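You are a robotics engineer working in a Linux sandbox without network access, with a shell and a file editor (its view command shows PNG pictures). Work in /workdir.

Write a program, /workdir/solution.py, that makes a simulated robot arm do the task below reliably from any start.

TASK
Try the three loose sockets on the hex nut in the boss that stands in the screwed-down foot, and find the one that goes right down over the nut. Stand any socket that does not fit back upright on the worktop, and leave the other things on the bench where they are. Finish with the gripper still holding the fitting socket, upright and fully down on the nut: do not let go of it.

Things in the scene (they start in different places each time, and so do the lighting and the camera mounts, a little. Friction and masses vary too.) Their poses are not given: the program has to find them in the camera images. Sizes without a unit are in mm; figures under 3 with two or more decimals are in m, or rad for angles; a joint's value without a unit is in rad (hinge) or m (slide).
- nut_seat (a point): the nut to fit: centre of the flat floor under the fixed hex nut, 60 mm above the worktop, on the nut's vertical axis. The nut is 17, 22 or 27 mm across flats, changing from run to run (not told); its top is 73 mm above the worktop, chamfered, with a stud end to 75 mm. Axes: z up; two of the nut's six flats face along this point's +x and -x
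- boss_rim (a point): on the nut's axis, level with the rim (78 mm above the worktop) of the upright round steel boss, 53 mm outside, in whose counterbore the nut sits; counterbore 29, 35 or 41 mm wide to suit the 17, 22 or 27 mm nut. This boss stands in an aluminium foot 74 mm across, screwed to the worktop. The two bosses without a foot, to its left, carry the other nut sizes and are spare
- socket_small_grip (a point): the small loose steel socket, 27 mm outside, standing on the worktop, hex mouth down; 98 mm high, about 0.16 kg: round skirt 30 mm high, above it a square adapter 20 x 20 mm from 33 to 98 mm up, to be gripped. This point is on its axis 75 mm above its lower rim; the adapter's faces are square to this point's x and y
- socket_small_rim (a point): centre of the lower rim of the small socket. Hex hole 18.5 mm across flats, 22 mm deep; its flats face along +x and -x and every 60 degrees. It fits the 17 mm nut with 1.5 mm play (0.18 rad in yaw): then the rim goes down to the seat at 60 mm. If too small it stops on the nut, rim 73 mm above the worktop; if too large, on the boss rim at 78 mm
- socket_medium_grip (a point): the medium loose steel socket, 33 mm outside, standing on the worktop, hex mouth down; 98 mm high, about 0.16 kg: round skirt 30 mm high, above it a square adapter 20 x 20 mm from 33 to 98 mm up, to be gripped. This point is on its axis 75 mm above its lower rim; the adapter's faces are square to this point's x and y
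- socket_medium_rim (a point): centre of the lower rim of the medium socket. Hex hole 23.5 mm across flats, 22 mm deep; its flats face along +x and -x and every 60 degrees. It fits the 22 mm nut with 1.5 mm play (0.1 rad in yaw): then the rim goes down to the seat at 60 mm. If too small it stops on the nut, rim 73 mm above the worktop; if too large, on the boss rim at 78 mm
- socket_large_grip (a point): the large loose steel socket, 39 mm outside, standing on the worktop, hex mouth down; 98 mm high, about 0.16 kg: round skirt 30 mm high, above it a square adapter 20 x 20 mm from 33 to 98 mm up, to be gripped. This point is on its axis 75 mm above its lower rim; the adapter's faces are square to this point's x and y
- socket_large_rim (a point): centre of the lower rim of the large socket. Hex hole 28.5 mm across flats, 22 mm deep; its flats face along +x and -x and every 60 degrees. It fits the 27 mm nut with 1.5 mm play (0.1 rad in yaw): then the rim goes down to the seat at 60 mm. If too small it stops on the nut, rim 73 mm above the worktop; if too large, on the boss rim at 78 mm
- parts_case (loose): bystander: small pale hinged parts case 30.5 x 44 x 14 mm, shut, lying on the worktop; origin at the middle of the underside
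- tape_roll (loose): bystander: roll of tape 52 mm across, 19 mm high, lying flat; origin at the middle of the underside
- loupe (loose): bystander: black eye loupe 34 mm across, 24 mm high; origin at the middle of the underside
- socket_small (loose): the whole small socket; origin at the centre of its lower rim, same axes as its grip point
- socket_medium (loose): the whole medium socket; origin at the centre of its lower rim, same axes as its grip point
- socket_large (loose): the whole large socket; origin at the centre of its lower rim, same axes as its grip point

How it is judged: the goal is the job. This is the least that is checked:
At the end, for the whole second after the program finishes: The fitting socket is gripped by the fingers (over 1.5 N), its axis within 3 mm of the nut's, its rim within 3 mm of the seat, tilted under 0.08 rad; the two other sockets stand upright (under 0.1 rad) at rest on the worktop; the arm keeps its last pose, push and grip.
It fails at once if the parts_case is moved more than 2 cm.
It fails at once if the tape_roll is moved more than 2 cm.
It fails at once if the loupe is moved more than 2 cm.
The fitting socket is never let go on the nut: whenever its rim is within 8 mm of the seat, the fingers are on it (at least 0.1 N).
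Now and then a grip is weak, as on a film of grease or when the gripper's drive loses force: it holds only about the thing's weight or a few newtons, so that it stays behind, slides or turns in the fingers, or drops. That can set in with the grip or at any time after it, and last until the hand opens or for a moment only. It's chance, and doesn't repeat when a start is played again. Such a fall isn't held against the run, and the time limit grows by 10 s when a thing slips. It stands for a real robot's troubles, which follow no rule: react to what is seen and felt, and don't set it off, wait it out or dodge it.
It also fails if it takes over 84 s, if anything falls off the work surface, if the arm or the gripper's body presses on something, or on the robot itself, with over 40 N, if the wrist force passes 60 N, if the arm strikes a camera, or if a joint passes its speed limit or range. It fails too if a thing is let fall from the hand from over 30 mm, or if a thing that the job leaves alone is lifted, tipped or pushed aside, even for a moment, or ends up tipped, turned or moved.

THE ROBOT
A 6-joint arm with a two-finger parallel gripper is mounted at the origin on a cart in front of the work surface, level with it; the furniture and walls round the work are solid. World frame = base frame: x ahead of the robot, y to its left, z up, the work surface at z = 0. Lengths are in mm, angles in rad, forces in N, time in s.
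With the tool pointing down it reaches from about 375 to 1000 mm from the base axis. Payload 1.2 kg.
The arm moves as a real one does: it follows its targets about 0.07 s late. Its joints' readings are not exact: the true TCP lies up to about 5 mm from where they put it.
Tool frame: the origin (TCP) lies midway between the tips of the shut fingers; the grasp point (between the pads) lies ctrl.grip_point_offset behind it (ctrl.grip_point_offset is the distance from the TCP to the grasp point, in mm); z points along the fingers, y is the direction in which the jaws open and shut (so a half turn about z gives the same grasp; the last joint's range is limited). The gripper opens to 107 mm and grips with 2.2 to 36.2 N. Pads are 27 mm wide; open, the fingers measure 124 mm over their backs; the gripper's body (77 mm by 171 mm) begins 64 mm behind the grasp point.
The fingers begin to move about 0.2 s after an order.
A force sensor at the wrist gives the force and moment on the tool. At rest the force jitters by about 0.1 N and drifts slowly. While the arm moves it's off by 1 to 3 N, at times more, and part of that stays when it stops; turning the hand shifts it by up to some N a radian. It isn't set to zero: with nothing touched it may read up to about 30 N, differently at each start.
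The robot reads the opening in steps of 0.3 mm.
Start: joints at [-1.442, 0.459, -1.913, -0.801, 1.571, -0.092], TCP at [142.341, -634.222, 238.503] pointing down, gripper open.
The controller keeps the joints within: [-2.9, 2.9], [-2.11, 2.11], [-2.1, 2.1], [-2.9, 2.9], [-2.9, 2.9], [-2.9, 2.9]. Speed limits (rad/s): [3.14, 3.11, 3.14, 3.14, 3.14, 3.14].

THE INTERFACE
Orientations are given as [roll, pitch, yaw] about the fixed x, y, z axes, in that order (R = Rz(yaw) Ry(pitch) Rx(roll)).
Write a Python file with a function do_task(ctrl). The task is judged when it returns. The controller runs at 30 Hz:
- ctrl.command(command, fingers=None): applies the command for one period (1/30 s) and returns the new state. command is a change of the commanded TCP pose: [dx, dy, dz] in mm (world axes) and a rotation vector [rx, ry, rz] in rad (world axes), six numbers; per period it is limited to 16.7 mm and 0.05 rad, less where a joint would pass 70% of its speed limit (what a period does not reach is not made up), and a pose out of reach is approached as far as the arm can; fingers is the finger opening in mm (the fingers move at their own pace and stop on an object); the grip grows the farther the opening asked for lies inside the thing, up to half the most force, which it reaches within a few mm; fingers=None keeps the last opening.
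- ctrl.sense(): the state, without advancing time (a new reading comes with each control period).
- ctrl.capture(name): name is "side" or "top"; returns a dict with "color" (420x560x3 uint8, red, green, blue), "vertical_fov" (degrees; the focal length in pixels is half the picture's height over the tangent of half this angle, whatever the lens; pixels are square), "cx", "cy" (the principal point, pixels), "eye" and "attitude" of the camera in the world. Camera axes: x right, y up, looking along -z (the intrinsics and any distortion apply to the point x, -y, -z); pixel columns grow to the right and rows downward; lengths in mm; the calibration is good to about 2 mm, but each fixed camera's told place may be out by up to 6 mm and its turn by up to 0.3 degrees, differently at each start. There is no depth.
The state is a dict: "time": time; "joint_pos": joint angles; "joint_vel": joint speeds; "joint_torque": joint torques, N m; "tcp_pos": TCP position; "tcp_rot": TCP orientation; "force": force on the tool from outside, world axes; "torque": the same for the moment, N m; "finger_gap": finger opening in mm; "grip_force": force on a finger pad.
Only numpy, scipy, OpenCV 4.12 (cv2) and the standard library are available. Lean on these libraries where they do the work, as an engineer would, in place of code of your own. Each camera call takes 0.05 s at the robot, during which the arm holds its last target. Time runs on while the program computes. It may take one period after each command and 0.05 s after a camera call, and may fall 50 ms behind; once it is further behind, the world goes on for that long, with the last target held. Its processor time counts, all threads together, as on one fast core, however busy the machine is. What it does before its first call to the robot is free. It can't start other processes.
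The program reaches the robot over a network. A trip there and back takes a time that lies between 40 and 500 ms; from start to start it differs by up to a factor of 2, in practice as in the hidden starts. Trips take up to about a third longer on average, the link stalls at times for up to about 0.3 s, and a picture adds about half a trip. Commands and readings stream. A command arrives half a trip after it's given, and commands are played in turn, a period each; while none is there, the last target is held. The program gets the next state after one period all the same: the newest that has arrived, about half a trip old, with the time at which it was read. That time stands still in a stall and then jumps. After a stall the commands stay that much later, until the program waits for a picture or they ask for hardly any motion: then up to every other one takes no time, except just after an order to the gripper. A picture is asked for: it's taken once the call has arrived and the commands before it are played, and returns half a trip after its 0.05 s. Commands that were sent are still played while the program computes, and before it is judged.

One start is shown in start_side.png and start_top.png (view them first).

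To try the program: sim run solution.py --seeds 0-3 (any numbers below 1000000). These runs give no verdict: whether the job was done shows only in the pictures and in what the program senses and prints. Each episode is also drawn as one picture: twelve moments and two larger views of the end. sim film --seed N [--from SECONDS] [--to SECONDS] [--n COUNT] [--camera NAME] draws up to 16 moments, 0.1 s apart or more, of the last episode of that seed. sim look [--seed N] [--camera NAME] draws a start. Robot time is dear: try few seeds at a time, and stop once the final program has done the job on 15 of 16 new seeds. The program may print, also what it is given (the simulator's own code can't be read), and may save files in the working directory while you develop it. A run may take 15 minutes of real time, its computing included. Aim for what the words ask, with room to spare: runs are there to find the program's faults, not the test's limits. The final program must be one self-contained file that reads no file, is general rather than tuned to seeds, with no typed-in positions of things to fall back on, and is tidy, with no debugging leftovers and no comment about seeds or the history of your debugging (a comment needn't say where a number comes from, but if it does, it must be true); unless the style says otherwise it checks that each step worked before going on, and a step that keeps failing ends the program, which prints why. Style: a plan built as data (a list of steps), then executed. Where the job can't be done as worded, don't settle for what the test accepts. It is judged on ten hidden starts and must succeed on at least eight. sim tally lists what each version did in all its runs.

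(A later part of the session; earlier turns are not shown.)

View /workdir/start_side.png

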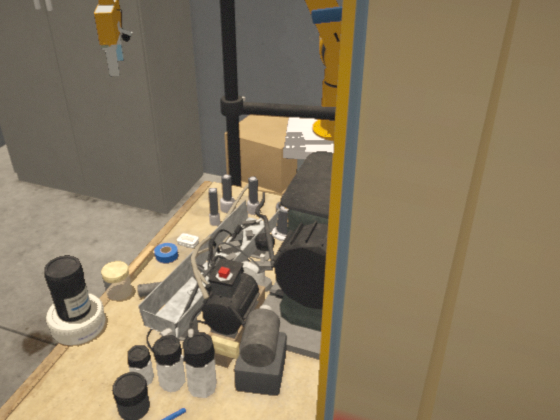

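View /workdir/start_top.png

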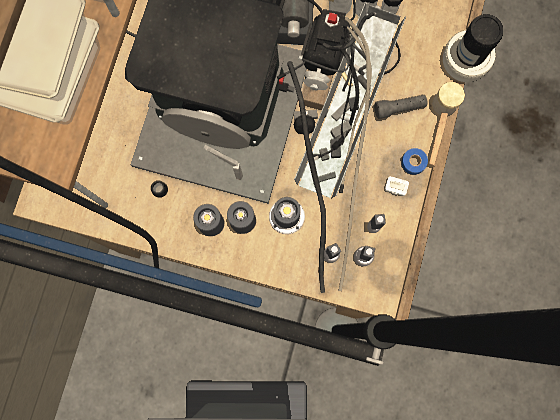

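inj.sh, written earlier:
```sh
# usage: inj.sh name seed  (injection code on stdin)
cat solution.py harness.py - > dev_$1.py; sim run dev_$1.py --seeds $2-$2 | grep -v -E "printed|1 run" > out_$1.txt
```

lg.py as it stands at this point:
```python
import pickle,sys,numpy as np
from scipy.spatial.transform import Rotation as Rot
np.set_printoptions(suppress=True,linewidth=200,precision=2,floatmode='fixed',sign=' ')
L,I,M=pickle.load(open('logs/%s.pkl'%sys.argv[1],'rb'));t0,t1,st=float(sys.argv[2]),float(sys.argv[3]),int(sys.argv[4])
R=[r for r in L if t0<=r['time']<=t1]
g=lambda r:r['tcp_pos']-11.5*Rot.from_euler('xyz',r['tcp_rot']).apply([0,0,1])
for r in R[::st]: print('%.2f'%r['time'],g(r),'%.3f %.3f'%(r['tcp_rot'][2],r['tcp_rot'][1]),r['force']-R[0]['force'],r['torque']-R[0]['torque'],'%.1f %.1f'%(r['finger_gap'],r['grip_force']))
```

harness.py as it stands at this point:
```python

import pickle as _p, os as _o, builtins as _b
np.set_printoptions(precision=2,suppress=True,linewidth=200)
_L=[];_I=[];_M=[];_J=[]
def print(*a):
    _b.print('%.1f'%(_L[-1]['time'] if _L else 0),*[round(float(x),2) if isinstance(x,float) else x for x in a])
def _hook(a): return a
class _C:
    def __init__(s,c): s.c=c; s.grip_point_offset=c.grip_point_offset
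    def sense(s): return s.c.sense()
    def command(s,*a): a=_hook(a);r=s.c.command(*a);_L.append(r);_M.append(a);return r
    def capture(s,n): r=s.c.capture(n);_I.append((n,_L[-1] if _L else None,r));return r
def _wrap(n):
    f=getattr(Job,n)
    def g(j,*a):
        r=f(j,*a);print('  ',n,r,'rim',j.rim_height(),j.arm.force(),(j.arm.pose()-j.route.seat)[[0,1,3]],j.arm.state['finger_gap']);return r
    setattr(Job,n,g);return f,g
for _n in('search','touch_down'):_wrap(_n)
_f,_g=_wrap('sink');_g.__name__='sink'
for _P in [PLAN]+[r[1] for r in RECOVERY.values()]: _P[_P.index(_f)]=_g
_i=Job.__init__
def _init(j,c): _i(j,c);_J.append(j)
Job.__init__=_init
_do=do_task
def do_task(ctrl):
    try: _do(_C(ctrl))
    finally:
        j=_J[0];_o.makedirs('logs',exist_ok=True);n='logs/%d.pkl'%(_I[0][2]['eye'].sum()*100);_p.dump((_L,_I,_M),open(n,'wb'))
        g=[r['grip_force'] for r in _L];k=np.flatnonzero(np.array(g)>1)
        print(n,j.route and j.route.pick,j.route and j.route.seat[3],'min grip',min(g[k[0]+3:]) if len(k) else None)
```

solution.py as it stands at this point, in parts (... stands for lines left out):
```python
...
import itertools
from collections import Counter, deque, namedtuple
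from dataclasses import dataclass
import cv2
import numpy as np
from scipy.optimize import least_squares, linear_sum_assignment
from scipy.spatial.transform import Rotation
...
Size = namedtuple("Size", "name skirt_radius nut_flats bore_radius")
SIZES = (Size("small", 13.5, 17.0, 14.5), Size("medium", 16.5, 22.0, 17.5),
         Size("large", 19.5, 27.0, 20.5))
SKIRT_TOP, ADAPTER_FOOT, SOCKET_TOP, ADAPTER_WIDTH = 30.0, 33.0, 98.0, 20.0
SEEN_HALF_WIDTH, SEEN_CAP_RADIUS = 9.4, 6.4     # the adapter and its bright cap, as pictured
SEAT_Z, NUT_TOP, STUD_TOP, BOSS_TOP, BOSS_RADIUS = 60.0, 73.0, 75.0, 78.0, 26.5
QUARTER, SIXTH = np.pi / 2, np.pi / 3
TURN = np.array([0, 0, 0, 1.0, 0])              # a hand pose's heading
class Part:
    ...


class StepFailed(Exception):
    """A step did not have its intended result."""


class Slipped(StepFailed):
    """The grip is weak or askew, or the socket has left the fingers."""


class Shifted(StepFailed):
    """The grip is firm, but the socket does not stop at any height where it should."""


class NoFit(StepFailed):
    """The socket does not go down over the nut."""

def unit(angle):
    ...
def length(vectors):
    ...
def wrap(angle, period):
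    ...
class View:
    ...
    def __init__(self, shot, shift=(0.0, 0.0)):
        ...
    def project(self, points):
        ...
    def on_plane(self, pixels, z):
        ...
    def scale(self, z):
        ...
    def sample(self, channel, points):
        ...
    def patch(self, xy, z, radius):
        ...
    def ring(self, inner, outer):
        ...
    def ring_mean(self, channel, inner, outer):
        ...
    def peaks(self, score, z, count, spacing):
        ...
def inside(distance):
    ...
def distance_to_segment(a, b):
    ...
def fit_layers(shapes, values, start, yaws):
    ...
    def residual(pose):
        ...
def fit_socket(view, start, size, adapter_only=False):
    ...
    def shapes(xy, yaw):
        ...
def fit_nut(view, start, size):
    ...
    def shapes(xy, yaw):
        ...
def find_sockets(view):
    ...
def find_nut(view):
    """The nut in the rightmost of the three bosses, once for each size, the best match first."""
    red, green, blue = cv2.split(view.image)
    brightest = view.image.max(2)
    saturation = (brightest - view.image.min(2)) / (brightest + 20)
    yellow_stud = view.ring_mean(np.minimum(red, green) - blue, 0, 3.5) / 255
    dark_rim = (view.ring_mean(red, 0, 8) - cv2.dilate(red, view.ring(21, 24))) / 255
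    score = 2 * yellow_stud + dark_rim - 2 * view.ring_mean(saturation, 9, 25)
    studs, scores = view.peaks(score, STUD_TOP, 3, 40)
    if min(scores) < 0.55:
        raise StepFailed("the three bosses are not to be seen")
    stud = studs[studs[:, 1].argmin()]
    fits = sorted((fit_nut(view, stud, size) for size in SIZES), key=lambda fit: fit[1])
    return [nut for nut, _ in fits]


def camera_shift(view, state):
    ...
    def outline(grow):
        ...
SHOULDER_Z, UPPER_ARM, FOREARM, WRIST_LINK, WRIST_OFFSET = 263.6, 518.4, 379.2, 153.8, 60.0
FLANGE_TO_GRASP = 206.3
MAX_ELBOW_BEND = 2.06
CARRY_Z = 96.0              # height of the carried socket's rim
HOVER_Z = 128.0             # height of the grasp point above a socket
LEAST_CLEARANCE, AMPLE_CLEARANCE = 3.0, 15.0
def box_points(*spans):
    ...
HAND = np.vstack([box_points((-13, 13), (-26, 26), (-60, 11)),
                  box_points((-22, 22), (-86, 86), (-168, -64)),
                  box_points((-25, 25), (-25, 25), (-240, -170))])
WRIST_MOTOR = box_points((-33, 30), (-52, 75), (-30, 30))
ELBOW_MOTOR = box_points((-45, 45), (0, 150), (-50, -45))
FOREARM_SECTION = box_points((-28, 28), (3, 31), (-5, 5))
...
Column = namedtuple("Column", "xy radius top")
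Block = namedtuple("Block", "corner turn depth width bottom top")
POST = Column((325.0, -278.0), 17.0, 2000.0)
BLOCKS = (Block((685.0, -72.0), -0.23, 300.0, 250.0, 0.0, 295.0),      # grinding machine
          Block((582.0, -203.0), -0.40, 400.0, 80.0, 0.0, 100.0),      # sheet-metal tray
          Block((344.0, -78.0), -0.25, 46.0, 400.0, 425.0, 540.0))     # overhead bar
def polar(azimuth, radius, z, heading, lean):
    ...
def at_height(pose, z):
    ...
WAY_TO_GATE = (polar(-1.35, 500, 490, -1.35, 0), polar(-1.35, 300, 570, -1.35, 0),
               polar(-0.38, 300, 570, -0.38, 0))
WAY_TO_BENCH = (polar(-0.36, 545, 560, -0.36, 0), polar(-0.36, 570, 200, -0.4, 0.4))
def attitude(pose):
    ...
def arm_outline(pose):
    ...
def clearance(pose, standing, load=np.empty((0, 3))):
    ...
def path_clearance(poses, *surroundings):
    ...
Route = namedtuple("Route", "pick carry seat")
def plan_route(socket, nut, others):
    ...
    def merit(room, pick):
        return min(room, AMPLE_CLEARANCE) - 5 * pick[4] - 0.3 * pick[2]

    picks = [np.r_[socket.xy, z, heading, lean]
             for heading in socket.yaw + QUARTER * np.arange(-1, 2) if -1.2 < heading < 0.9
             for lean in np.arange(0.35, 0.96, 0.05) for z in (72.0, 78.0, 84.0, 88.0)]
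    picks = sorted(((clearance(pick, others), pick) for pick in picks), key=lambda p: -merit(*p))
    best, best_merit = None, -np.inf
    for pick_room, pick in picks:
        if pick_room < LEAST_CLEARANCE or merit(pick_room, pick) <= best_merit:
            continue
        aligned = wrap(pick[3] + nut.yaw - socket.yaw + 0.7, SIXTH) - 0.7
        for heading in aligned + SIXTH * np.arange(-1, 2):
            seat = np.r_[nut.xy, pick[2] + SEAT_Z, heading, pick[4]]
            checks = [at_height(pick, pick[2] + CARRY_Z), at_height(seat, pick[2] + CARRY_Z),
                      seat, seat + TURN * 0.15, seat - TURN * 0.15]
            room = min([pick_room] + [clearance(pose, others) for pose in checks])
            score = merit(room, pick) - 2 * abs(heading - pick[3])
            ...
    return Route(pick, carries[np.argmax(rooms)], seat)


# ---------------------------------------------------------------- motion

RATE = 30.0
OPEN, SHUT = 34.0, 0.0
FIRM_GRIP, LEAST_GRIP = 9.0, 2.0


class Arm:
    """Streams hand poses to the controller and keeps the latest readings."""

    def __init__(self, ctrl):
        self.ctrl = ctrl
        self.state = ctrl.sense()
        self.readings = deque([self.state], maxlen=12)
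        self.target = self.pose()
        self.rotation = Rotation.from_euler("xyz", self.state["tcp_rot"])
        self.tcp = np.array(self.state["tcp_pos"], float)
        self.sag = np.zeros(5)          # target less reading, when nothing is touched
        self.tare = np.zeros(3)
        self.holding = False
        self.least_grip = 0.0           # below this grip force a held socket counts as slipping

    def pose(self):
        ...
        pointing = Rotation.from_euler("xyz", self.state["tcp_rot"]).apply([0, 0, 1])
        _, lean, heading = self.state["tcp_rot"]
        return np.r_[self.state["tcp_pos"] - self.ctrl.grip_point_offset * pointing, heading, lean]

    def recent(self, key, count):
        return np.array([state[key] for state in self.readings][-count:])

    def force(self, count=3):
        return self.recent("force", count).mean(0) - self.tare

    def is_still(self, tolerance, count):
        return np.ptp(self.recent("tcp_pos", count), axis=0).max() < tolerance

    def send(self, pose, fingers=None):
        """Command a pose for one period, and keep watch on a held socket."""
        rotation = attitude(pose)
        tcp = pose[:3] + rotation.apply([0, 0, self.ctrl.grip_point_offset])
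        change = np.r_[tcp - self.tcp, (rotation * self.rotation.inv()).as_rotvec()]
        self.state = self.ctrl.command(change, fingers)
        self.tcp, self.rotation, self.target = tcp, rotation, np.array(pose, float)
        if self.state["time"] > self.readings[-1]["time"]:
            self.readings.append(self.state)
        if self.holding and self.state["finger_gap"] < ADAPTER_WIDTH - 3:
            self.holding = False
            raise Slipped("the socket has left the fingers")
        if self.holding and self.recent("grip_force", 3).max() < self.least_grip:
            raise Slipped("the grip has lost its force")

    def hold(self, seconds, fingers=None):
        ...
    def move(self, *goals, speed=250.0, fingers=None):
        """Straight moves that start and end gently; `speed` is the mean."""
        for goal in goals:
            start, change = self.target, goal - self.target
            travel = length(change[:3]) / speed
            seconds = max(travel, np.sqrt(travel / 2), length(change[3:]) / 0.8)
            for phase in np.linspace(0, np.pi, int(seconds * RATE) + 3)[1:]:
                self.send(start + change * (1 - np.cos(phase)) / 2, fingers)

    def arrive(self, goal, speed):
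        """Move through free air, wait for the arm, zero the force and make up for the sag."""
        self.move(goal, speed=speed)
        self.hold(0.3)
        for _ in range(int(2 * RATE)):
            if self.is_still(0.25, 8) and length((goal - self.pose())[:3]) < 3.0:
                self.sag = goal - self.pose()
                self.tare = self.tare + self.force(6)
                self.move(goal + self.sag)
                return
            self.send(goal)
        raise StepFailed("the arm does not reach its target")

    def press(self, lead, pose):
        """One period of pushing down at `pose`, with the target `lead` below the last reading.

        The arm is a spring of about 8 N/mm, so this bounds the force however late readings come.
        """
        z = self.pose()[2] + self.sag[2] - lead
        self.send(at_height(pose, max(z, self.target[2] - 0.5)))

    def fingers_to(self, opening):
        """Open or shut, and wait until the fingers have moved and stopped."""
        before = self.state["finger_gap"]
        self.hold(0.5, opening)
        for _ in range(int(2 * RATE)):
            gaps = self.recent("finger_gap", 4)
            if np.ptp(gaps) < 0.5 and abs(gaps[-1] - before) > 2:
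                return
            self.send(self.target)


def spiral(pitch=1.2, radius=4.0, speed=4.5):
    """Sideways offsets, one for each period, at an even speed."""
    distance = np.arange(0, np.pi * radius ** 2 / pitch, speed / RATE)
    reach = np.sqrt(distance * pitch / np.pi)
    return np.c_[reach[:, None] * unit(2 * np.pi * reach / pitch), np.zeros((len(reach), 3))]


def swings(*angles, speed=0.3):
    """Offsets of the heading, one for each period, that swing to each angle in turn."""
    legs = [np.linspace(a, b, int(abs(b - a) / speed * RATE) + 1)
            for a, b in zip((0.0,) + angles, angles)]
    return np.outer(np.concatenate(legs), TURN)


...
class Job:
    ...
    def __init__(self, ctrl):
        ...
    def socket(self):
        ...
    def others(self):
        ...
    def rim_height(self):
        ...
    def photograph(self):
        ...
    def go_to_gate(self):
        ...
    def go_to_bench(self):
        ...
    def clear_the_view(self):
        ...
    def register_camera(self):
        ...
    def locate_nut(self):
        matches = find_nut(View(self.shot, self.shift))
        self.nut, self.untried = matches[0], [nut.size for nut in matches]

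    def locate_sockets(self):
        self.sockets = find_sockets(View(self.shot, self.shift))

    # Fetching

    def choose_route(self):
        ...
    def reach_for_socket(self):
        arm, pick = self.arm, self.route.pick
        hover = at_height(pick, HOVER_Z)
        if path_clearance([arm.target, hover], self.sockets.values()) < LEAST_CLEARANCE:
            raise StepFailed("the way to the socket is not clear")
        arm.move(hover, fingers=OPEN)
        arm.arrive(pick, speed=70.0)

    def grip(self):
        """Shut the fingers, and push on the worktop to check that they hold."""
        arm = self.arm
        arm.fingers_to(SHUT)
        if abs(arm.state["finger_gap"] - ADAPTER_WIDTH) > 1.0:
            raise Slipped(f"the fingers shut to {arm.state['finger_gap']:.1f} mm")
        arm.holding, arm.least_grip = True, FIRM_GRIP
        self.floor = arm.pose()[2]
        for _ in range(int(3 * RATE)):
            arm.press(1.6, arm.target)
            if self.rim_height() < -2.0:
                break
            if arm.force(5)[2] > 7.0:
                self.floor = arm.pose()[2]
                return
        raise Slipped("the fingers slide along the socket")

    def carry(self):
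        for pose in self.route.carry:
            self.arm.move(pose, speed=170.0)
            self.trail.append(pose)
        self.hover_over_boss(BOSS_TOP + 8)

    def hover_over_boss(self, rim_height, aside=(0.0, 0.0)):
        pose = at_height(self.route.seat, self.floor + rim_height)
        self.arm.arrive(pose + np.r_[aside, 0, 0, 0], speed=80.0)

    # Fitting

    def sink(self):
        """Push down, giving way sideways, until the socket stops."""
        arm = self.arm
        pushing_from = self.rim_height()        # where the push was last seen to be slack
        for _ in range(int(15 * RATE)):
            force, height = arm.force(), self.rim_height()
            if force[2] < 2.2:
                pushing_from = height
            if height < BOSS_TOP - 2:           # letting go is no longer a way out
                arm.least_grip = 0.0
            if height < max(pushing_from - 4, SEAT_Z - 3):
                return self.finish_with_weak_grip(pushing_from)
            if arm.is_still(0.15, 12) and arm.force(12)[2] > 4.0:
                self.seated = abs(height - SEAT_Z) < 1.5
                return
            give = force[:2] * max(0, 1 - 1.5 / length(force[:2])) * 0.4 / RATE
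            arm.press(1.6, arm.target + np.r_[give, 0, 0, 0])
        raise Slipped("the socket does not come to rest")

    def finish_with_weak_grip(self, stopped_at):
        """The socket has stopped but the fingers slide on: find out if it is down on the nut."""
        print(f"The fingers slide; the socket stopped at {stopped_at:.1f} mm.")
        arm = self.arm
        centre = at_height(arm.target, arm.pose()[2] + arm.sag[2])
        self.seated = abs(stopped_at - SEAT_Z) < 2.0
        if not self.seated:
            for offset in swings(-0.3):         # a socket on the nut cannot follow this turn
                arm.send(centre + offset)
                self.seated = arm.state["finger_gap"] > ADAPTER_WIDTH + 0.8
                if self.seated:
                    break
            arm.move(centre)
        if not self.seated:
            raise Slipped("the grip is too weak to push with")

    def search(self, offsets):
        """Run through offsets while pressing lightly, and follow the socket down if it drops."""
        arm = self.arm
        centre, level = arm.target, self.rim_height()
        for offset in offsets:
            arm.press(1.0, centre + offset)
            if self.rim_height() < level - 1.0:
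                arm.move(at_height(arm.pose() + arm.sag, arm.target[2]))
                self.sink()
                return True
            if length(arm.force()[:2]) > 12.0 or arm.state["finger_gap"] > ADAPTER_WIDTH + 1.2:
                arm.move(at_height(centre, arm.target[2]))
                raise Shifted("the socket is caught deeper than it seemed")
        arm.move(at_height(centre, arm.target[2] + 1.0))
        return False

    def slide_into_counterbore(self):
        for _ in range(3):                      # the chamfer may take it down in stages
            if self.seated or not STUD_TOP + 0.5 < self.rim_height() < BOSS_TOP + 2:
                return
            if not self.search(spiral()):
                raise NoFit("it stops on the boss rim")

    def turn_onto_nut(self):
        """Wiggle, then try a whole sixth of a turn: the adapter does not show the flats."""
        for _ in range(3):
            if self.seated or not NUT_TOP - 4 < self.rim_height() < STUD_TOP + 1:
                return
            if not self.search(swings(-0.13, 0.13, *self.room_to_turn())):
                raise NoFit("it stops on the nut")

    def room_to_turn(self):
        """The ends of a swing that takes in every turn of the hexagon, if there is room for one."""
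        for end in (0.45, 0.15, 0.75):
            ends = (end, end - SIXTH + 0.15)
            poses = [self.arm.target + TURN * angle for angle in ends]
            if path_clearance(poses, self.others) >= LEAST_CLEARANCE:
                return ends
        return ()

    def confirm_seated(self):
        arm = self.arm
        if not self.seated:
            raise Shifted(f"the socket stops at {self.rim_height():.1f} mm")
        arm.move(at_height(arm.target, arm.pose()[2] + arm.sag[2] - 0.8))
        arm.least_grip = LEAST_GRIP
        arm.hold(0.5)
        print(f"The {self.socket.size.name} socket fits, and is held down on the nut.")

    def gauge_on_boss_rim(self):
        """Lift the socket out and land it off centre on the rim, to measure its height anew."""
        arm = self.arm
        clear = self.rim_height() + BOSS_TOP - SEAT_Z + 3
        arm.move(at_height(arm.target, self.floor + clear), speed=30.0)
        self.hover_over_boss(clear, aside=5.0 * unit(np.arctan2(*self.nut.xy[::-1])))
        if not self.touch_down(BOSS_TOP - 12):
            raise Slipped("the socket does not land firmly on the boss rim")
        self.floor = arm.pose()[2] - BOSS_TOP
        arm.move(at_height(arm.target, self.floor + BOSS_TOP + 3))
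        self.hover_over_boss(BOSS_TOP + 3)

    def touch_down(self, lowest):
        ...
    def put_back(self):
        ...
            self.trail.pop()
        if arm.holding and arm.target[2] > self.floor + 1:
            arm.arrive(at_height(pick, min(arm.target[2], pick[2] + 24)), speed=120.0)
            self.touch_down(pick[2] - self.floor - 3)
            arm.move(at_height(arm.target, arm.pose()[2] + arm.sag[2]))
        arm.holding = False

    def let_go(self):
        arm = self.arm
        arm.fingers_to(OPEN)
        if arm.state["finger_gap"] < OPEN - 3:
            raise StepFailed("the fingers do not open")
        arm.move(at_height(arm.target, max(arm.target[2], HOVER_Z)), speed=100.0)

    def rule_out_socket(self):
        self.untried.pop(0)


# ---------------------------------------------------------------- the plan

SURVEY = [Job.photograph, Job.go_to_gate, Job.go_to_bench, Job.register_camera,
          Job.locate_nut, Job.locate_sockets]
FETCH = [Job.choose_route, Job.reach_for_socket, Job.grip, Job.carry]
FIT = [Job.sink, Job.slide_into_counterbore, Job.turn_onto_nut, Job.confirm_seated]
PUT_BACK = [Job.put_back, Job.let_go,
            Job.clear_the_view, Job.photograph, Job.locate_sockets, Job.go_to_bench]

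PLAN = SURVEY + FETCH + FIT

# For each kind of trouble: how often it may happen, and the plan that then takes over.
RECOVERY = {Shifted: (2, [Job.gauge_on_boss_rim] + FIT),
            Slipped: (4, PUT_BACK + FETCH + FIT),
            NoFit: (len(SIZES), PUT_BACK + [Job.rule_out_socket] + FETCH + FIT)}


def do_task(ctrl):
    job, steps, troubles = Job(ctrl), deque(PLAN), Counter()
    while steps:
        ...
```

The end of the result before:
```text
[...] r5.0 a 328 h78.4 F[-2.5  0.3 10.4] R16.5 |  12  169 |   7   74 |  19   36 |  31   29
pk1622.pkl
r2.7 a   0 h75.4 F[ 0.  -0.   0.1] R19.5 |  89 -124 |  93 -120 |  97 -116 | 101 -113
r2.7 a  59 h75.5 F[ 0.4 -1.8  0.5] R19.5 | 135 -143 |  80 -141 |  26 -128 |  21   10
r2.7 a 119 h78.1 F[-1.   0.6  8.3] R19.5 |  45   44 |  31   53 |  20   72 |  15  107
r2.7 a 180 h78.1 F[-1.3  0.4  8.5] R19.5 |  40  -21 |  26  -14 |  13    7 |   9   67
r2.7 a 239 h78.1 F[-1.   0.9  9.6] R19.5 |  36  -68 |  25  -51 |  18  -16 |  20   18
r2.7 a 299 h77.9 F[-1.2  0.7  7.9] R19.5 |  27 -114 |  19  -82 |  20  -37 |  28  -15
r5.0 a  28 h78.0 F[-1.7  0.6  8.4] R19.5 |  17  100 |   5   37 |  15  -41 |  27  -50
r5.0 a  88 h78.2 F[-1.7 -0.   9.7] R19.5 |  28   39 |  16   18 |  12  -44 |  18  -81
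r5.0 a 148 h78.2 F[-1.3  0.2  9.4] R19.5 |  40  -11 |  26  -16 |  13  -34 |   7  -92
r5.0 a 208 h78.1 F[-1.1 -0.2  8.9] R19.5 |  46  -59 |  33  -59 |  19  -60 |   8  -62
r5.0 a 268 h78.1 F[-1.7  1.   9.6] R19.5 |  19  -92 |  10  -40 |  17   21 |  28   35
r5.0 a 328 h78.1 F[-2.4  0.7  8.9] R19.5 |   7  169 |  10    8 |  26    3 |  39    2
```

```bash
cd /workdir; python3 lg.py 158410 9.5 11.8 3; echo;  python3 lg.py 158410 22 26.2 5; echo; python3 lg.py 158410 36.3 38.5 3; python3 lg.py 154728 10.5 19 6 | cut -c1-45,90-
```

```text
9.53 [ 523.35 -293.95   91.51] -0.533 0.849 [ 0.00  0.00  0.00] [ 0.00  0.00  0.00] 34.0 0.0
9.62 [ 523.18 -293.84   84.16] -0.533 0.850 [ 0.16 -0.55 -0.36] [ 0.02  0.00 -0.01] 34.0 0.0
9.70 [ 523.29 -293.93   79.93] -0.533 0.850 [ 0.13  0.07  0.50] [ 0.02 -0.00 -0.00] 34.0 0.0
9.82 [ 523.40 -293.97   78.17] -0.533 0.849 [-0.32 -0.63  0.53] [ 0.02  0.02  0.00] 34.0 0.0
9.93 [ 523.36 -294.06   78.18] -0.533 0.849 [-0.17 -0.40  0.17] [ 0.02  0.01 -0.01] 34.0 0.0
10.03 [ 523.33 -294.18   78.28] -0.533 0.849 [-0.40 -0.52 -0.00] [ 0.02  0.01 -0.01] 34.0 0.0
10.09 [ 523.34 -294.23   78.38] -0.533 0.849 [-0.17 -0.67  0.14] [ 0.02  0.01  0.01] 34.0 0.0
10.22 [ 523.34 -294.34   78.56] -0.533 0.849 [-0.16 -0.75  0.07] [ 0.03  0.01 -0.01] 34.0 0.0
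10.33 [ 523.33 -294.35   78.57] -0.534 0.849 [-0.09 -0.63  0.15] [ 0.02  0.01 -0.01] 34.0 0.0
10.40 [ 523.33 -294.36   78.58] -0.534 0.849 [-0.22 -0.71 -0.14] [ 0.02  0.01  0.00] 34.0 0.0
10.51 [ 523.34 -294.37   78.58] -0.534 0.849 [-0.21 -0.58 -0.09] [ 0.02  0.01 -0.02] 34.0 0.0
10.62 [ 523.40 -294.37   78.64] -0.534 0.849 [-0.39 -0.68  0.06] [ 0.02  0.01 -0.01] 21.1 0.0
10.72 [ 523.41 -294.35   78.69] -0.534 0.849 [-0.09 -0.78 -0.31] [ 0.02 -0.01  0.00] 20.0 18.1
10.83 [ 523.43 -294.35   78.69] -0.534 0.849 [-0.34 -0.52 -0.69] [-0.03 -0.06 -0.01] 20.0 18.1
10.91 [ 523.42 -294.35   78.68] -0.534 0.849 [-0.30 -0.56 -0.29] [ 0.01 -0.01  0.00] 20.0 18.1
11.03 [ 523.47 -294.36   78.66] -0.534 0.849 [-0.51 -0.69  1.03] [ 0.11  0.14 -0.00] 20.0 13.7
11.13 [ 523.45 -294.35   77.99] -0.534 0.849 [-0.37 -1.13  1.30] [ 0.09  0.13 -0.00] 20.0 13.0
11.22 [ 523.45 -294.36   77.64] -0.534 0.849 [-0.21 -0.94  1.42] [ 0.10  0.12  0.00] 20.0 13.0
11.31 [ 523.50 -294.38   77.60] -0.534 0.849 [-0.42 -0.67  1.26] [ 0.12  0.13  0.01] 20.0 13.0
11.43 [ 523.64 -294.49   77.14] -0.534 0.849 [-0.17 -0.76  1.36] [ 0.10  0.13  0.01] 20.0 13.0
11.53 [ 523.69 -294.51   76.64] -0.534 0.849 [-0.47 -0.61  1.44] [ 0.11  0.13  0.01] 20.0 13.0
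11.61 [ 523.63 -294.46   76.44] -0.534 0.849 [-0.18 -0.76  2.15] [ 0.14  0.19 -0.00] 20.0 18.1
11.72 [ 523.63 -294.49   76.41] -0.534 0.849 [-0.31 -0.69  4.84] [ 0.39  0.54 -0.00] 20.0 18.1

22.02 [ 523.21 -294.08   78.54] -0.522 0.850 [ 0.00  0.00  0.00] [ 0.00  0.00  0.00] 34.0 0.0
22.18 [ 523.31 -294.24   78.04] -0.522 0.849 [-0.10  0.40 -0.75] [ 0.01  0.02 -0.01] 34.0 0.0
22.35 [ 523.30 -294.47   78.40] -0.523 0.849 [-0.26  0.36 -0.56] [ 0.00  0.03 -0.02] 34.0 0.0
22.52 [ 523.32 -294.57   78.57] -0.523 0.849 [-0.24  0.48 -0.53] [ 0.02  0.01 -0.02] 34.0 0.0
22.68 [ 523.30 -294.64   78.58] -0.524 0.849 [-0.34  0.33 -0.33] [ 0.01  0.03 -0.02] 34.0 0.0
22.85 [ 523.41 -294.64   78.68] -0.524 0.849 [-1.07 -0.79  1.24] [ 0.18  0.20  0.01] 20.0 16.3
23.00 [ 523.41 -294.62   78.70] -0.524 0.849 [-0.35  0.57 -0.64] [-0.00 -0.01  0.00] 20.0 18.1
23.17 [ 523.42 -294.63   78.70] -0.524 0.849 [-0.21  0.41 -1.29] [-0.03 -0.08 -0.01] 20.0 18.1
23.35 [ 523.50 -294.72   78.64] -0.524 0.849 [-1.42  0.84  5.06] [ 0.51  0.85  0.01] 20.0 18.1
23.52 [ 523.50 -294.72   78.65] -0.524 0.849 [-1.25  0.92  5.03] [ 0.51  0.86  0.01] 20.0 18.1
23.68 [ 523.51 -294.69   78.64] -0.524 0.849 [-1.39  1.02  4.99] [ 0.51  0.85  0.01] 20.0 18.1
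23.85 [ 523.50 -294.70   78.65] -0.524 0.849 [-1.34  1.04  4.98] [ 0.52  0.84  0.00] 20.0 18.1
24.02 [ 523.51 -294.70   78.66] -0.524 0.849 [-1.34  0.92  5.15] [ 0.51  0.85  0.02] 20.0 18.1
24.17 [ 523.52 -294.72   78.64] -0.524 0.849 [-1.21  0.98  5.23] [ 0.50  0.84  0.01] 20.0 18.1
24.34 [ 523.52 -294.72   78.64] -0.524 0.849 [-1.39  0.90  5.03] [ 0.50  0.84  0.00] 20.0 18.1
24.48 [ 523.50 -294.69   78.64] -0.524 0.849 [-1.51  1.05  4.93] [ 0.51  0.83  0.01] 20.0 18.1
24.68 [ 523.50 -294.71   78.64] -0.524 0.849 [-1.32  0.90  5.11] [ 0.52  0.84  0.00] 20.0 18.1
24.84 [ 523.52 -294.71   78.65] -0.524 0.849 [-1.18  0.93  5.26] [ 0.51  0.85  0.01] 20.0 18.1
25.02 [ 523.52 -294.72   78.65] -0.524 0.849 [-1.36  0.98  5.06] [ 0.51  0.85 -0.00] 20.0 18.1
25.17 [ 523.51 -294.71   78.63] -0.524 0.849 [-1.32  0.94  5.07] [ 0.52  0.84  0.02] 20.0 18.1
25.34 [ 523.50 -294.70   78.63] -0.524 0.849 [-1.33  0.92  5.15] [ 0.52  0.84  0.01] 20.0 18.1
25.48 [ 523.53 -294.71   78.66] -0.524 0.849 [-1.28  1.05  5.19] [ 0.51  0.85 -0.00] 20.0 18.1
25.68 [ 523.50 -294.71   78.64] -0.524 0.849 [-1.34  0.96  5.30] [ 0.52  0.84  0.01] 20.0 18.1
25.81 [ 523.52 -294.70   78.63] -0.524 0.849 [-1.29  0.92  5.23] [ 0.51  0.85  0.00] 20.0 18.1
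26.02 [ 523.53 -294.72   78.66] -0.524 0.849 [-1.31  0.91  5.26] [ 0.51  0.85 -0.00] 20.0 18.1
26.18 [ 523.51 -294.70   78.64] -0.524 0.849 [-1.28  1.11  5.11] [ 0.51  0.83  0.01] 20.0 18.1

36.33 [ 523.24 -294.20   78.23] -0.519 0.850 [ 0.00  0.00  0.00] [ 0.00  0.00  0.00] 34.0 0.0
36.42 [ 523.38 -294.32   78.20] -0.519 0.849 [ 0.47  0.02  0.34] [-0.02  0.02 -0.00] 34.0 0.0
36.52 [ 523.32 -294.44   78.24] -0.520 0.849 [ 0.17 -0.05  0.13] [-0.00  0.01  0.01] 34.0 0.0
36.62 [ 523.32 -294.56   78.39] -0.520 0.849 [ 0.21 -0.24  0.04] [ 0.00  0.02 -0.00] 34.0 0.0
36.71 [ 523.30 -294.64   78.51] -0.520 0.849 [ 0.34 -0.24  0.08] [-0.02  0.03 -0.00] 34.0 0.0
36.80 [ 523.32 -294.67   78.59] -0.520 0.849 [ 0.34 -0.18  0.20] [-0.00  0.02  0.01] 34.0 0.0
36.91 [ 523.31 -294.70   78.62] -0.520 0.848 [ 0.34 -0.26  0.22] [ 0.01  0.04 -0.00] 34.0 0.0
37.01 [ 523.33 -294.71   78.62] -0.520 0.848 [ 0.21 -0.26  0.08] [-0.00  0.02  0.00] 34.0 0.0
37.12 [ 523.32 -294.70   78.63] -0.520 0.848 [ 0.28 -0.22  0.16] [-0.00  0.01  0.01] 34.0 0.0
37.22 [ 523.31 -294.69   78.61] -0.520 0.849 [ 0.15 -0.42  0.03] [-0.00  0.01  0.00] 34.0 0.0
37.33 [ 523.27 -294.69   78.65] -0.520 0.849 [ 0.32 -0.28  0.26] [-0.01  0.02  0.00] 34.0 0.0
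37.42 [ 523.27 -294.68   78.58] -0.520 0.849 [ 0.55 -0.28 -0.01] [-0.01  0.02  0.00] 25.4 0.0
37.52 [ 523.33 -294.67   78.52] -0.520 0.849 [ 0.05 -0.59  1.83] [ 0.10  0.24  0.03] 20.0 18.1
37.62 [ 523.36 -294.70   78.54] -0.521 0.849 [ 0.17 -0.62  2.86] [ 0.17  0.37  0.04] 20.0 18.1
37.72 [ 523.34 -294.71   78.52] -0.521 0.849 [-0.02 -0.48  3.50] [ 0.22  0.47  0.04] 20.0 18.1
37.83 [ 523.37 -294.71   78.52] -0.520 0.849 [-0.17 -0.54  4.64] [ 0.30  0.63  0.04] 20.0 18.1
37.91 [ 523.45 -294.76   78.45] -0.520 0.850 [-0.81  0.10 12.01] [ 0.93  1.67  0.04] 20.0 18.1
38.02 [ 523.48 -294.79   78.46] -0.520 0.850 [-0.98  0.21 11.53] [ 0.92  1.64  0.05] 20.0 18.1
38.12 [ 523.47 -294.78   78.46] -0.520 0.850 [-0.85  0.06 11.52] [ 0.90  1.65  0.03] 20.0 18.1
38.23 [ 523.38 -294.72   78.55] -0.520 0.850 [ 0.29 -0.65  2.27] [ 0.14  0.31  0.04] 20.0 18.1
38.32 [ 521.99 -293.72   82.90] -0.520 0.856 [-0.26 -0.14 -3.12] [-0.19 -0.30  0.01] 20.0 18.1
38.42 [ 521.97 -293.71  102.25] -0.520 0.857 [ 0.78  0.15 -1.72] [-0.17 -0.26 -0.01] 20.0 18.1
10.51 [ 471.22 -268.32   84.68] 0.351 0.598 [0.0
10.72 [ 471.22 -268.32   84.67] 0.350 0.598 [0.0
10.92 [ 471.31 -268.43   84.56] 0.349 0.599 [0.0
11.09 [ 471.30 -268.31   84.31] 0.350 0.600 [18.0
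11.31 [ 471.34 -268.29   84.31] 0.350 0.600 [18.0
11.52 [ 471.48 -268.48   84.24] 0.350 0.601 [18.1
11.70 [ 471.86 -268.73   84.23] 0.350 0.601 [18.1
11.92 [ 470.05 -267.05   86.76] 0.354 0.604 [18.0
12.11 [ 470.32 -267.19  123.89] 0.354 0.604 [18.0
12.32 [ 471.77 -267.94  171.35] 0.350 0.597 [18.0
12.51 [ 473.10 -265.88  181.40] 0.330 0.598 [18.0
12.68 [ 493.70 -249.73  180.25] 0.194 0.599 [18.0
12.92 [ 524.09 -226.73  178.79] 0.007 0.601 [18.1
13.11 [ 525.17 -219.82  179.16] -0.053 0.602  18.1
13.29 [ 529.92 -202.19  180.04] -0.203 0.600  18.1
13.50 [ 537.49 -173.56  179.67] -0.443 0.600  18.1
13.69 [ 543.51 -148.73  179.76] -0.650 0.600  18.1
13.92 [ 547.87 -129.65  179.97] -0.807 0.601  18.1
14.12 [ 549.41 -127.29  179.07] -0.827 0.597  18.1
14.32 [ 548.74 -126.86  170.35] -0.828 0.600  18.1
14.51 [ 548.89 -126.78  170.05] -0.828 0.600  18.1
14.68 [ 548.97 -126.76  170.48] -0.828 0.599  18.1
14.91 [ 549.27 -126.66  170.84] -0.827 0.599  18.1
15.09 [ 549.73 -126.75  170.49] -0.827 0.597  18.1
15.30 [ 549.71 -126.75  170.27] -0.827 0.598  18.1
15.50 [ 549.54 -126.66  169.64] -0.827 0.599  18.1
15.72 [ 549.49 -126.62  168.99] -0.827 0.599  18.1
15.92 [ 549.47 -126.61  168.54] -0.827 0.599  18.1
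16.11 [ 549.42 -126.61  167.78] -0.827 0.599  18.1
16.29 [ 549.48 -126.64  167.38] -0.827 0.598  18.1
16.52 [ 549.43 -126.61  166.64] -0.827 0.599  18.1
16.70 [ 549.47 -126.62  166.10] -0.827 0.598  18.1
16.92 [ 549.46 -126.60  165.60] -0.827 0.599  18.1
17.12 [ 549.42 -126.61  164.81] -0.827 0.599  18.1
17.31 [ 549.49 -126.63  164.48] -0.827 0.598  18.1
17.48 [ 549.41 -126.60  163.73] -0.827 0.599  18.1
17.71 [ 549.47 -126.63  163.25] -0.827 0.598  18.1
17.92 [ 549.46 -126.62  162.60] -0.827 0.599  18.1
18.11 [ 549.43 -126.59  161.82] -0.827 0.599  18.1
18.30 [ 549.45 -126.62  161.40] -0.827 0.599  18.1
18.52 [ 549.44 -126.59  160.64] -0.827 0.599  18.1
18.70 [ 549.47 -126.62  160.10] -0.827 0.599  18.1
18.92 [ 549.46 -126.59  159.58] -0.827 0.599  18.1
```

```bash
cd /workdir; python3 - <<'E'
import pickle,numpy as np,itertools
for n in ('158637','156754'):
    L,I,M=pickle.load(open('logs/%s.pkl'%n,'rb'))
    print(n,[(k,round(g[0]['time'],1),len(g)) for k,g in ((k,list(g)) for k,g in itertools.groupby(L,lambda r:round(r['grip_force']))) if len(g)>2])
s=open('solution.py').read()
def rep(a,b):
    global s
    assert s.count(a)==1,(s.count(a),a); s=s.replace(a,b)
rep('''class Shifted(''','''class BadGrip(Slipped):
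    """The grip has failed with the socket still standing on the worktop."""


class Shifted(''')
rep('"""The grip is weak or askew, or the socket has left the fingers."""','"""The grip has gone weak, or the socket has left the fingers."""')
rep("FIRM_GRIP, LEAST_GRIP = 9.0, 2.0","FIRM_GRIP, LEAST_GRIP = 14.5, 1.8\nSENSOR_TO_GRASP = 180.0")
rep('''        self.tare = np.zeros(3)
''','''        self.tare = {"force": np.zeros(3), "torque": np.zeros(3)}
        self.extra_lead = 0.0
''')
rep('''    def force(self, count=3):
        return self.recent("force", count).mean(0) - self.tare
''','''    def force(self, count=3):
        return self.recent("force", count).mean(0) - self.tare["force"]

    def support_point(self, depth):
        """Where the held socket rests, relative to its axis, `depth` below the grasp point."""
        force = self.force(10)
        moment = 1000 * (self.recent("torque", 10).mean(0) - self.tare["torque"])
        moment -= np.cross(attitude(self.pose()).apply([0, 0, SENSOR_TO_GRASP]) - [0, 0, depth], force)
        return np.array([-moment[1], moment[0]]) / force[2]
''')
rep('self.recent("grip_force", 3).max()','self.recent("grip_force", 5).max()')
rep('''                self.tare = self.tare + self.force(6)
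''','''                self.tare = {key: self.recent(key, 8).mean(0) for key in self.tare}
''')
rep('''        for goal in goals:
            start,''','''        self.extra_lead = 0.0
        for goal in goals:
            start,''')
rep('''        The arm is a spring of about 8 N/mm, so this bounds the force however late readings come.
        """
        z = self.pose()[2] + self.sag[2] - lead
''','''        The arm is a spring of about 8 N/mm, so this bounds the force however late readings come.
        The lead grows a little while friction in the joints keeps the push too light.
        """
        if not self.is_still(0.2, 8):
            self.extra_lead = 0.0
        elif self.force()[2] < min(5 * lead, 8.0):
            self.extra_lead = min(self.extra_lead + 0.03, 1.5)
        z = self.pose()[2] + self.sag[2] - lead - self.extra_lead
''')
a=s.index("def spiral(");b=s.index("def swings(");s=s[:a]+s[b:]
rep('''        self.nut, self.untried = matches[0], [nut.size for nut in matches]
''','''        self.nut, self.untried = matches[0], [nut.size for nut in matches]
        if clear_match:         # a miss is then likelier than a mistaken size: allow two goes
            self.untried.insert(0, self.nut.size)
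''')
rep("        matches = find_nut(","        matches, clear_match = find_nut(")
rep('''    """The nut in the rightmost of the three bosses, once for each size, the best match first."""''','''    """The nut in the rightmost of the three bosses, fitted as each size, the best match first;
    and whether that match stands out."""''')
rep("    return [nut for nut, _ in fits]\n","    return [nut for nut, _ in fits], fits[1][1] > 1.3 * fits[0][1]\n")
a=s.index("    def grip(self):");b=s.index("    def room_to_turn")
s=s[:a]+'''    def grip(self):
        """Shut the fingers, and push on the worktop to check that they hold."""
        arm = self.arm
        arm.fingers_to(SHUT)
        self.floor = arm.pose()[2]
        if abs(arm.state["finger_gap"] - ADAPTER_WIDTH) > 1.0:
            raise Slipped(f"the fingers shut to {arm.state['finger_gap']:.1f} mm")
        for _ in range(int(3 * RATE)):
            arm.press(1.6, arm.target)
            if self.rim_height() < -2.0:
                break
            if arm.force(5)[2] > 7.0 and arm.state["grip_force"] > FIRM_GRIP:
                self.floor = arm.pose()[2]
                arm.holding, arm.least_grip = True, FIRM_GRIP
                return
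        raise BadGrip("the fingers do not hold the socket firmly")

    def reopen(self):
        self.open_fingers()
        self.arm.arrive(self.route.pick, speed=70.0)

    def carry(self):
        for pose in self.route.carry:
            self.arm.move(pose, speed=170.0)
            self.trail.append(pose)
        self.arm.least_grip = LEAST_GRIP        # from here the nut is nearer than the way back
        self.hover_over_boss(BOSS_TOP + 8)

    def hover_over_boss(self, rim_height, aside=(0.0, 0.0)):
        pose = at_height(self.route.seat, self.floor + rim_height)
        self.arm.arrive(pose + np.r_[aside, 0, 0, 0], speed=80.0)

    # Fitting

    def sink(self):
        """Push down until the socket stops, giving way sideways once it is in the counterbore."""
        arm = self.arm
        pushing_from = self.rim_height()        # where the push was last seen to be slack
        for _ in range(int(15 * RATE)):
            force, height = arm.force(), self.rim_height()
            if force[2] < 2.2:
                pushing_from = height
            if height < max(pushing_from - 4, SEAT_Z - 3):
                return self.finish_with_weak_grip(pushing_from)
            if arm.is_still(0.15, 12) and arm.force(12)[2] > 6.0:
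                self.seated = abs(height - SEAT_Z) < 1.5
                return
            give = np.zeros(5)
            if height < STUD_TOP:
                give[:2] = force[:2] * max(0, 1 - 1.5 / length(force[:2])) * 0.4 / RATE
            arm.press(1.6, arm.target + give)
        raise Slipped("the socket does not come to rest")

    def finish_with_weak_grip(self, stopped_at):
        """The socket has stopped but the fingers slide on: see it down on the nut, if it is on."""
        print(f"The fingers slide; the socket stopped at {stopped_at:.1f} mm.")
        arm = self.arm
        if abs(stopped_at - SEAT_Z) > 2.0 and not self.is_held_by_nut():
            raise Slipped("the grip is too weak to push with")
        for _ in range(int(8 * RATE)):
            if self.rim_height() < SEAT_Z - 2:
                self.seated = True
                return
            if arm.force(12)[2] > 10.0:
                break
            arm.press(1.6, arm.target)
        raise Shifted("the socket has slid in the fingers")

    def is_held_by_nut(self):
        """Turn the hand: a socket that is on the nut cannot follow, and prises the fingers apart."""
        arm = self.arm
        centre = at_height(arm.target, arm.pose()[2] + arm.sag[2])
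        angle = max((-0.35, 0.35), key=lambda angle: clearance(centre + TURN * angle, self.others))
        prised = False
        for offset in swings(angle, speed=0.2):
            arm.send(centre + offset)
            prised = arm.state["finger_gap"] > ADAPTER_WIDTH + 0.7
            if prised or clearance(arm.target, self.others) < LEAST_CLEARANCE:
                break
        for offset in swings(offset[3], speed=0.2)[::-1]:
            arm.send(centre + offset)
        return prised

    def step_into_counterbore(self):
        """A socket that is off centre rests on the boss rim with its outer side: step away from it."""
        arm, tries = self.arm, 0
        while not self.seated and STUD_TOP + 0.5 < self.rim_height() < BOSS_TOP + 2:
            tries += 1
            if tries > 6:
                raise NoFit("it stops on the boss rim")
            support = arm.support_point(self.floor)
            lifted = at_height(arm.target, self.floor + BOSS_TOP + 2.5)
            step = np.r_[-2.2 * support / length(support), 0, 0, 0]
            arm.move(lifted, lifted + step, speed=30.0)
            arm.hold(0.3)
            self.sink()

    def turn_onto_nut(self):
        """Wiggle, then try a whole sixth of a turn: the adapter does not show the hexagon's turn."""
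        for _ in range(3):
            if self.seated or not NUT_TOP - 4 < self.rim_height() <= STUD_TOP + 0.5:
                return
            self.turn_until_it_drops(swings(-0.13, 0.13, *self.room_to_turn()))
            self.sink()

    def turn_until_it_drops(self, offsets):
        arm = self.arm
        centre, level = arm.target, self.rim_height()
        for offset in offsets:
            arm.press(1.0, centre + offset)
            if self.rim_height() < level - 1.0:
                arm.move(at_height(arm.pose() + arm.sag, arm.target[2]))
                return
            if arm.state["finger_gap"] > ADAPTER_WIDTH + 1.2:
                arm.move(at_height(centre, arm.target[2]))
                raise Shifted("the socket is deeper on the nut than it seemed")
        raise NoFit("it stops on the nut")

'''+s[b:]
rep('''        arm.least_grip = LEAST_GRIP
        arm.hold(0.5)
''','''        arm.hold(0.5)
''')
rep('''    def let_go(self):
        arm = self.arm
        arm.fingers_to(OPEN)
        if arm.state["finger_gap"] < OPEN - 3:
            raise StepFailed("the fingers do not open")
        arm.move(at_height(arm.target, max(arm.target[2], HOVER_Z)), speed=100.0)
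''','''    def open_fingers(self):
        self.arm.fingers_to(OPEN)
        if self.arm.state["finger_gap"] < OPEN - 3:
            raise StepFailed("the fingers do not open")

    def rise(self):
        arm = self.arm
        arm.move(at_height(arm.target, max(arm.target[2], HOVER_Z)), speed=100.0)
''')
rep("Job.slide_into_counterbore","Job.step_into_counterbore")
rep("[Job.put_back, Job.let_go,","[Job.put_back, Job.open_fingers, Job.rise,")
rep('''RECOVERY = {Shifted: (2, [Job.gauge_on_boss_rim] + FIT),
''','''RECOVERY = {BadGrip: (5, [Job.reopen, Job.grip, Job.carry] + FIT),
            Shifted: (3, [Job.gauge_on_boss_rim] + FIT),
''')
rep("NoFit: (len(SIZES), ","NoFit: (len(SIZES) + 1, ")
rep("Job.rule_out_socket","Job.next_socket");rep("def rule_out_socket","def next_socket")
rep("- 2 * abs(heading - pick[3])","- 4 * abs(heading - pick[3])")
open('solution.py','w').write(s)
E
sed -i "s/for _n in('search','touch_down'):_wrap(_n)/for _n in('is_held_by_nut','touch_down'):_wrap(_n)/" harness.py
```

```text
158637 [(0, 0.3, 299), (18, 11.9, 6), (9, 12.2, 15), (0, 12.7, 353), (18, 25.0, 302)]
156754 [(0, 0.2, 289), (18, 10.7, 424), (0, 24.8, 321), (18, 36.0, 652), (0, 57.8, 328), (18, 69.2, 5), (7, 69.5, 11), (0, 69.9, 320), (18, 81.0, 15), (8, 81.5, 8), (18, 81.8, 84), (0, 84.6, 321), (18, 95.7, 248)]
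```

```bash
cd /workdir; python3 - <<'E'
s=open('solution.py').read()
def rep(a,b):
    global s
    assert s.count(a)==1,(s.count(a),a); s=s.replace(a,b)
rep('''            if height < STUD_TOP:
''','''            if height < STUD_TOP:
                arm.least_grip = 0.0            # backing out with a weak grip could leave it there
''')
rep('''        arm.hold(0.5)
        print(''','''        arm.least_grip = LEAST_GRIP
        arm.hold(0.5)
        print(''')
rep("aside=5.0 *","aside=8.0 *")
rep("[:3]) < 3.0:","[:3]) < 6.0:")
rep("self.hover_over_boss(BOSS_TOP + 8)","self.hover_over_boss(BOSS_TOP + 10)")
rep('''        for pose in self.route.carry:
            self.arm.move(pose, speed=170.0)
''','''        for pose, speed in zip(self.route.carry, (110.0, 170.0, 170.0)):
            self.arm.move(pose, speed=speed)
''')
rep('''        self.sockets = find_sockets(View(self.shot, self.shift))
''','''        self.sockets = find_sockets(View(self.shot, self.shift))
        if min(length(socket.xy - self.nut.xy) for socket in self.sockets.values()) < 50:
            raise StepFailed("a socket stands on or against the boss")
''')
open('solution.py','w').write(s)
E
rm out_*
OFF='
_fn=find_nut
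def find_nut(v):
    m,c=_fn(v); m[0].xy+=[%s]; return m,c
'
printf "$OFF" "-3.5,-3" | bash inj.sh offA 20 &
printf "$OFF" "2.5,4.5" | bash inj.sh offB 13 &
bash inj.sh weaksink 16 <<'E' &
_s=[]
def _hook(a):
    j=_J[0]
    if not _s and len(j.trail)==3 and j.rim_height()<70: _s.append(1); print('INJECT'); return a[0],19.99
    return a
E
bash inj.sh twist 11 <<'E' &
_s=[]
def _hook(a):
    j=_J[0]
    if not _s and len(j.trail)==3 and j.rim_height()<74: _s.append(1); j.floor-=7; print('INJECT'); return a[0],19.99
    return a
E
wait
bash inj.sh behind 12 <<'E' &
_s=[]
def _hook(a):
    j=_J[0]
    if not _s and j.arm.holding: _s.append(1); print('INJECT'); j.arm.least_grip=0; j.arm.hold(.6,25)
    elif len(_s)==1 and j.arm.target[2]>125: _s.append(2); return a[0],0
    return a
E
bash inj.sh big 18 <<'E' &
_fn=find_nut
def find_nut(v):
    m,c=_fn(v); w=[k for k in m if k.size.name=="large"][0]; t=m[0]
    return [Part(w.size,t.xy,t.yaw),t]+[k for k in m if k is not w and k is not t],False
E
wait; tail -n 40 out_*.txt
```

```text
==> out_behind.txt <==
seed 12: ran (40.39 s, 0.76 s of it while the program computed)
  peaks (forces smoothed over 0.04 s; joint_speed as a share of its limit): {'wrist_N': 16.42, 'joint_speed': 0.43}
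    7.4 Trying the small socket.
    11.0 INJECT
    12.6 carry: the socket has left the fingers.
    21.1 Trying the small socket.
    38.3    sink None rim 60.46 [-1.63  0.69  9.86] [ 0.49 -0.11  0.  ] 19.98
    38.8 The small socket fits, and is held down on the nut.
    38.8 logs/158857.pkl [ 479.58 -276.27   84.      0.23    0.65] -0.32 min grip 0.0
seed 12 drawn, picture: /workdir/pics/film_71_12.png

==> out_big.txt <==
seed 18: ran (69.4 s, 0.46 s of it while the program computed)
  peaks (forces smoothed over 0.04 s; joint_speed as a share of its limit): {'wrist_N': 22.35, 'joint_speed': 0.42}
    7.3 Trying the large socket.
    11.2 grip: the fingers do not hold the socket firmly.
    13.8 grip: the fingers do not hold the socket firmly.
    23.1    sink None rim 78.34 [-1.55  0.16  8.42] [ 0.72 -0.11  0.  ] 19.98
    25.7    sink None rim 78.33 [-1.45  0.62  7.9 ] [ 1.27 -2.28  0.  ] 19.98
    28.3    sink None rim 78.35 [-1.28  0.08  8.26] [ 3.18 -1.03  0.  ] 19.98
    30.9    sink None rim 78.34 [-1.7   0.28  8.71] [ 1.58 -2.67  0.  ] 19.98
    33.5    sink None rim 78.37 [-1.7   0.51  8.62] [ 2.23 -4.84  0.  ] 19.98
    36.0    sink None rim 78.34 [-1.22  0.1   7.79] [ 0.28 -3.68  0.  ] 19.98
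    38.5    sink None rim 78.38 [-1.78  0.37  7.86] [ 1.98 -5.17  0.  ] 19.98
    38.5 step_into_counterbore: it stops on the boss rim.
    44.5    touch_down True rim 0.04 [-1.16  1.1   9.52] [ -66.61 -140.31    0.48] 19.98
    53.1 Trying the medium socket.
    67.3    sink None rim 60.32 [-1.36  0.09 10.43] [0.74 0.19 0.  ] 19.98
    67.9 The medium socket fits, and is held down on the nut.
    67.9 logs/156754.pkl [ 472.24 -212.34   88.     -1.05    0.65] -0.87 min grip 0.0
seed 18 drawn, picture: /workdir/pics/film_72_18.png

==> out_offA.txt <==
seed 20: ran (31.76 s, 0.29 s of it while the program computed)
  peaks (forces smoothed over 0.04 s; joint_speed as a share of its limit): {'wrist_N': 18.27, 'joint_speed': 0.42}
    7.2 Trying the large socket.
    16.7    sink None rim 78.16 [-1.    0.5   9.82] [0.74 0.37 0.  ] 19.98
    19.1    sink None rim 78.12 [-1.19  0.42 10.04] [2.92 0.45 0.  ] 19.98
    21.7    sink None rim 77.89 [-0.59  0.65  8.42] [5.18 1.23 0.  ] 19.98
    26.2    sink None rim 70.62 [-0.28  1.39  9.32] [7.36 1.96 0.  ] 19.98
    29.6    sink None rim 60.32 [-2.21  0.74 10.47] [ 7.41  3.18 -0.03] 19.98
    30.1 The large socket fits, and is held down on the nut.
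    30.1 logs/162292.pkl [ 477.98 -213.32   84.     -1.06    0.65] -0.63 min grip 18.03
seed 20 drawn, picture: /workdir/pics/film_68_20.png

==> out_offB.txt <==
seed 13: ran (36.3 s, 0.44 s of it while the program computed)
  peaks (forces smoothed over 0.04 s; joint_speed as a share of its limit): {'wrist_N': 8.6, 'joint_speed': 0.42}
    7.1 Trying the small socket.
    19.4    sink None rim 78.19 [-1.33 -0.15  8.38] [ 0.83 -0.09  0.  ] 19.98
    22.1    sink None rim 78.2 [-1.05  0.15  7.64] [ 1.26 -2.38  0.  ] 19.98
    24.6    sink None rim 78.12 [-1.5  -0.18  8.78] [ 1.16 -4.59  0.  ] 19.98
    27.3    sink None rim 77.99 [-1.74  0.33  8.45] [-0.04 -6.32  0.  ] 19.98
    34.2    sink None rim 60.19 [-1.64 -0.15  8.69] [-2.31 -5.86  0.  ] 19.98
    34.8 The small socket fits, and is held down on the nut.
    34.8 logs/157846.pkl [ 537.67 -297.86   72.      0.32    0.6 ] -1.33 min grip 18.02
seed 13 drawn, picture: /workdir/pics/film_70_13.png

==> out_twist.txt <==
seed 11: ran (76.7 s, 0.79 s of it while the program computed)
  peaks (forces smoothed over 0.04 s; joint_speed as a share of its limit): {'wrist_N': 19.97, 'joint_speed': 0.42}
    7.2 Trying the medium socket.
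    17.9 INJECT
    19.5    sink None rim 77.71 [-0.05  0.62  8.91] [ 1.06 -0.35 -0.  ] 20.25
    22.2    sink None rim 77.56 [-0.77  2.8   9.26] [ 2.94 -1.53 -0.  ] 20.25
    26.3    sink None rim 77.47 [-2.34  5.74  9.53] [ 3.61 -2.38  0.  ] 20.25
    32.0    sink None rim 77.45 [-2.45 10.73  9.6 ] [ 3.76 -3.16  0.  ] 20.25
    47.9 step_into_counterbore: the socket does not come to rest.
    51.6    touch_down True rim 28.25 [-0.33  1.03  7.87] [-58.98 -67.4    0.36] 20.79
    60.2 Trying the medium socket.
    71.3    sink None rim 70.98 [-0.88  1.93  9.67] [ 0.5  -0.08  0.  ] 19.98
    74.6    sink None rim 60.47 [-2.07 -0.08  9.76] [ 0.36  0.95 -0.1 ] 19.98
    75.2 The medium socket fits, and is held down on the nut.
    75.2 logs/155954.pkl [ 483.28 -203.16   72.      0.22    0.75] -0.27 min grip 0.0
seed 11 drawn, picture: /workdir/pics/film_67_11.png

==> out_weaksink.txt <==
seed 16: ran (25.86 s, 0.4 s of it while the program computed)
  peaks (forces smoothed over 0.04 s; joint_speed as a share of its limit): {'wrist_N': 18.47, 'joint_speed': 0.42}
    7.3 Trying the small socket.
    19.1 INJECT
    23.8 The fingers slide; the socket stopped at 60.3 mm.
    23.8    sink None rim 56.9 [ 0.75 -0.32  6.63] [1.01 0.22 0.  ] 19.98
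    24.3 The small socket fits, and is held down on the nut.
    24.3 logs/158357.pkl [ 475.3  -209.53   84.     -0.99    0.65] -0.79 min grip 2.42
seed 16 drawn, picture: /workdir/pics/film_69_16.png
```

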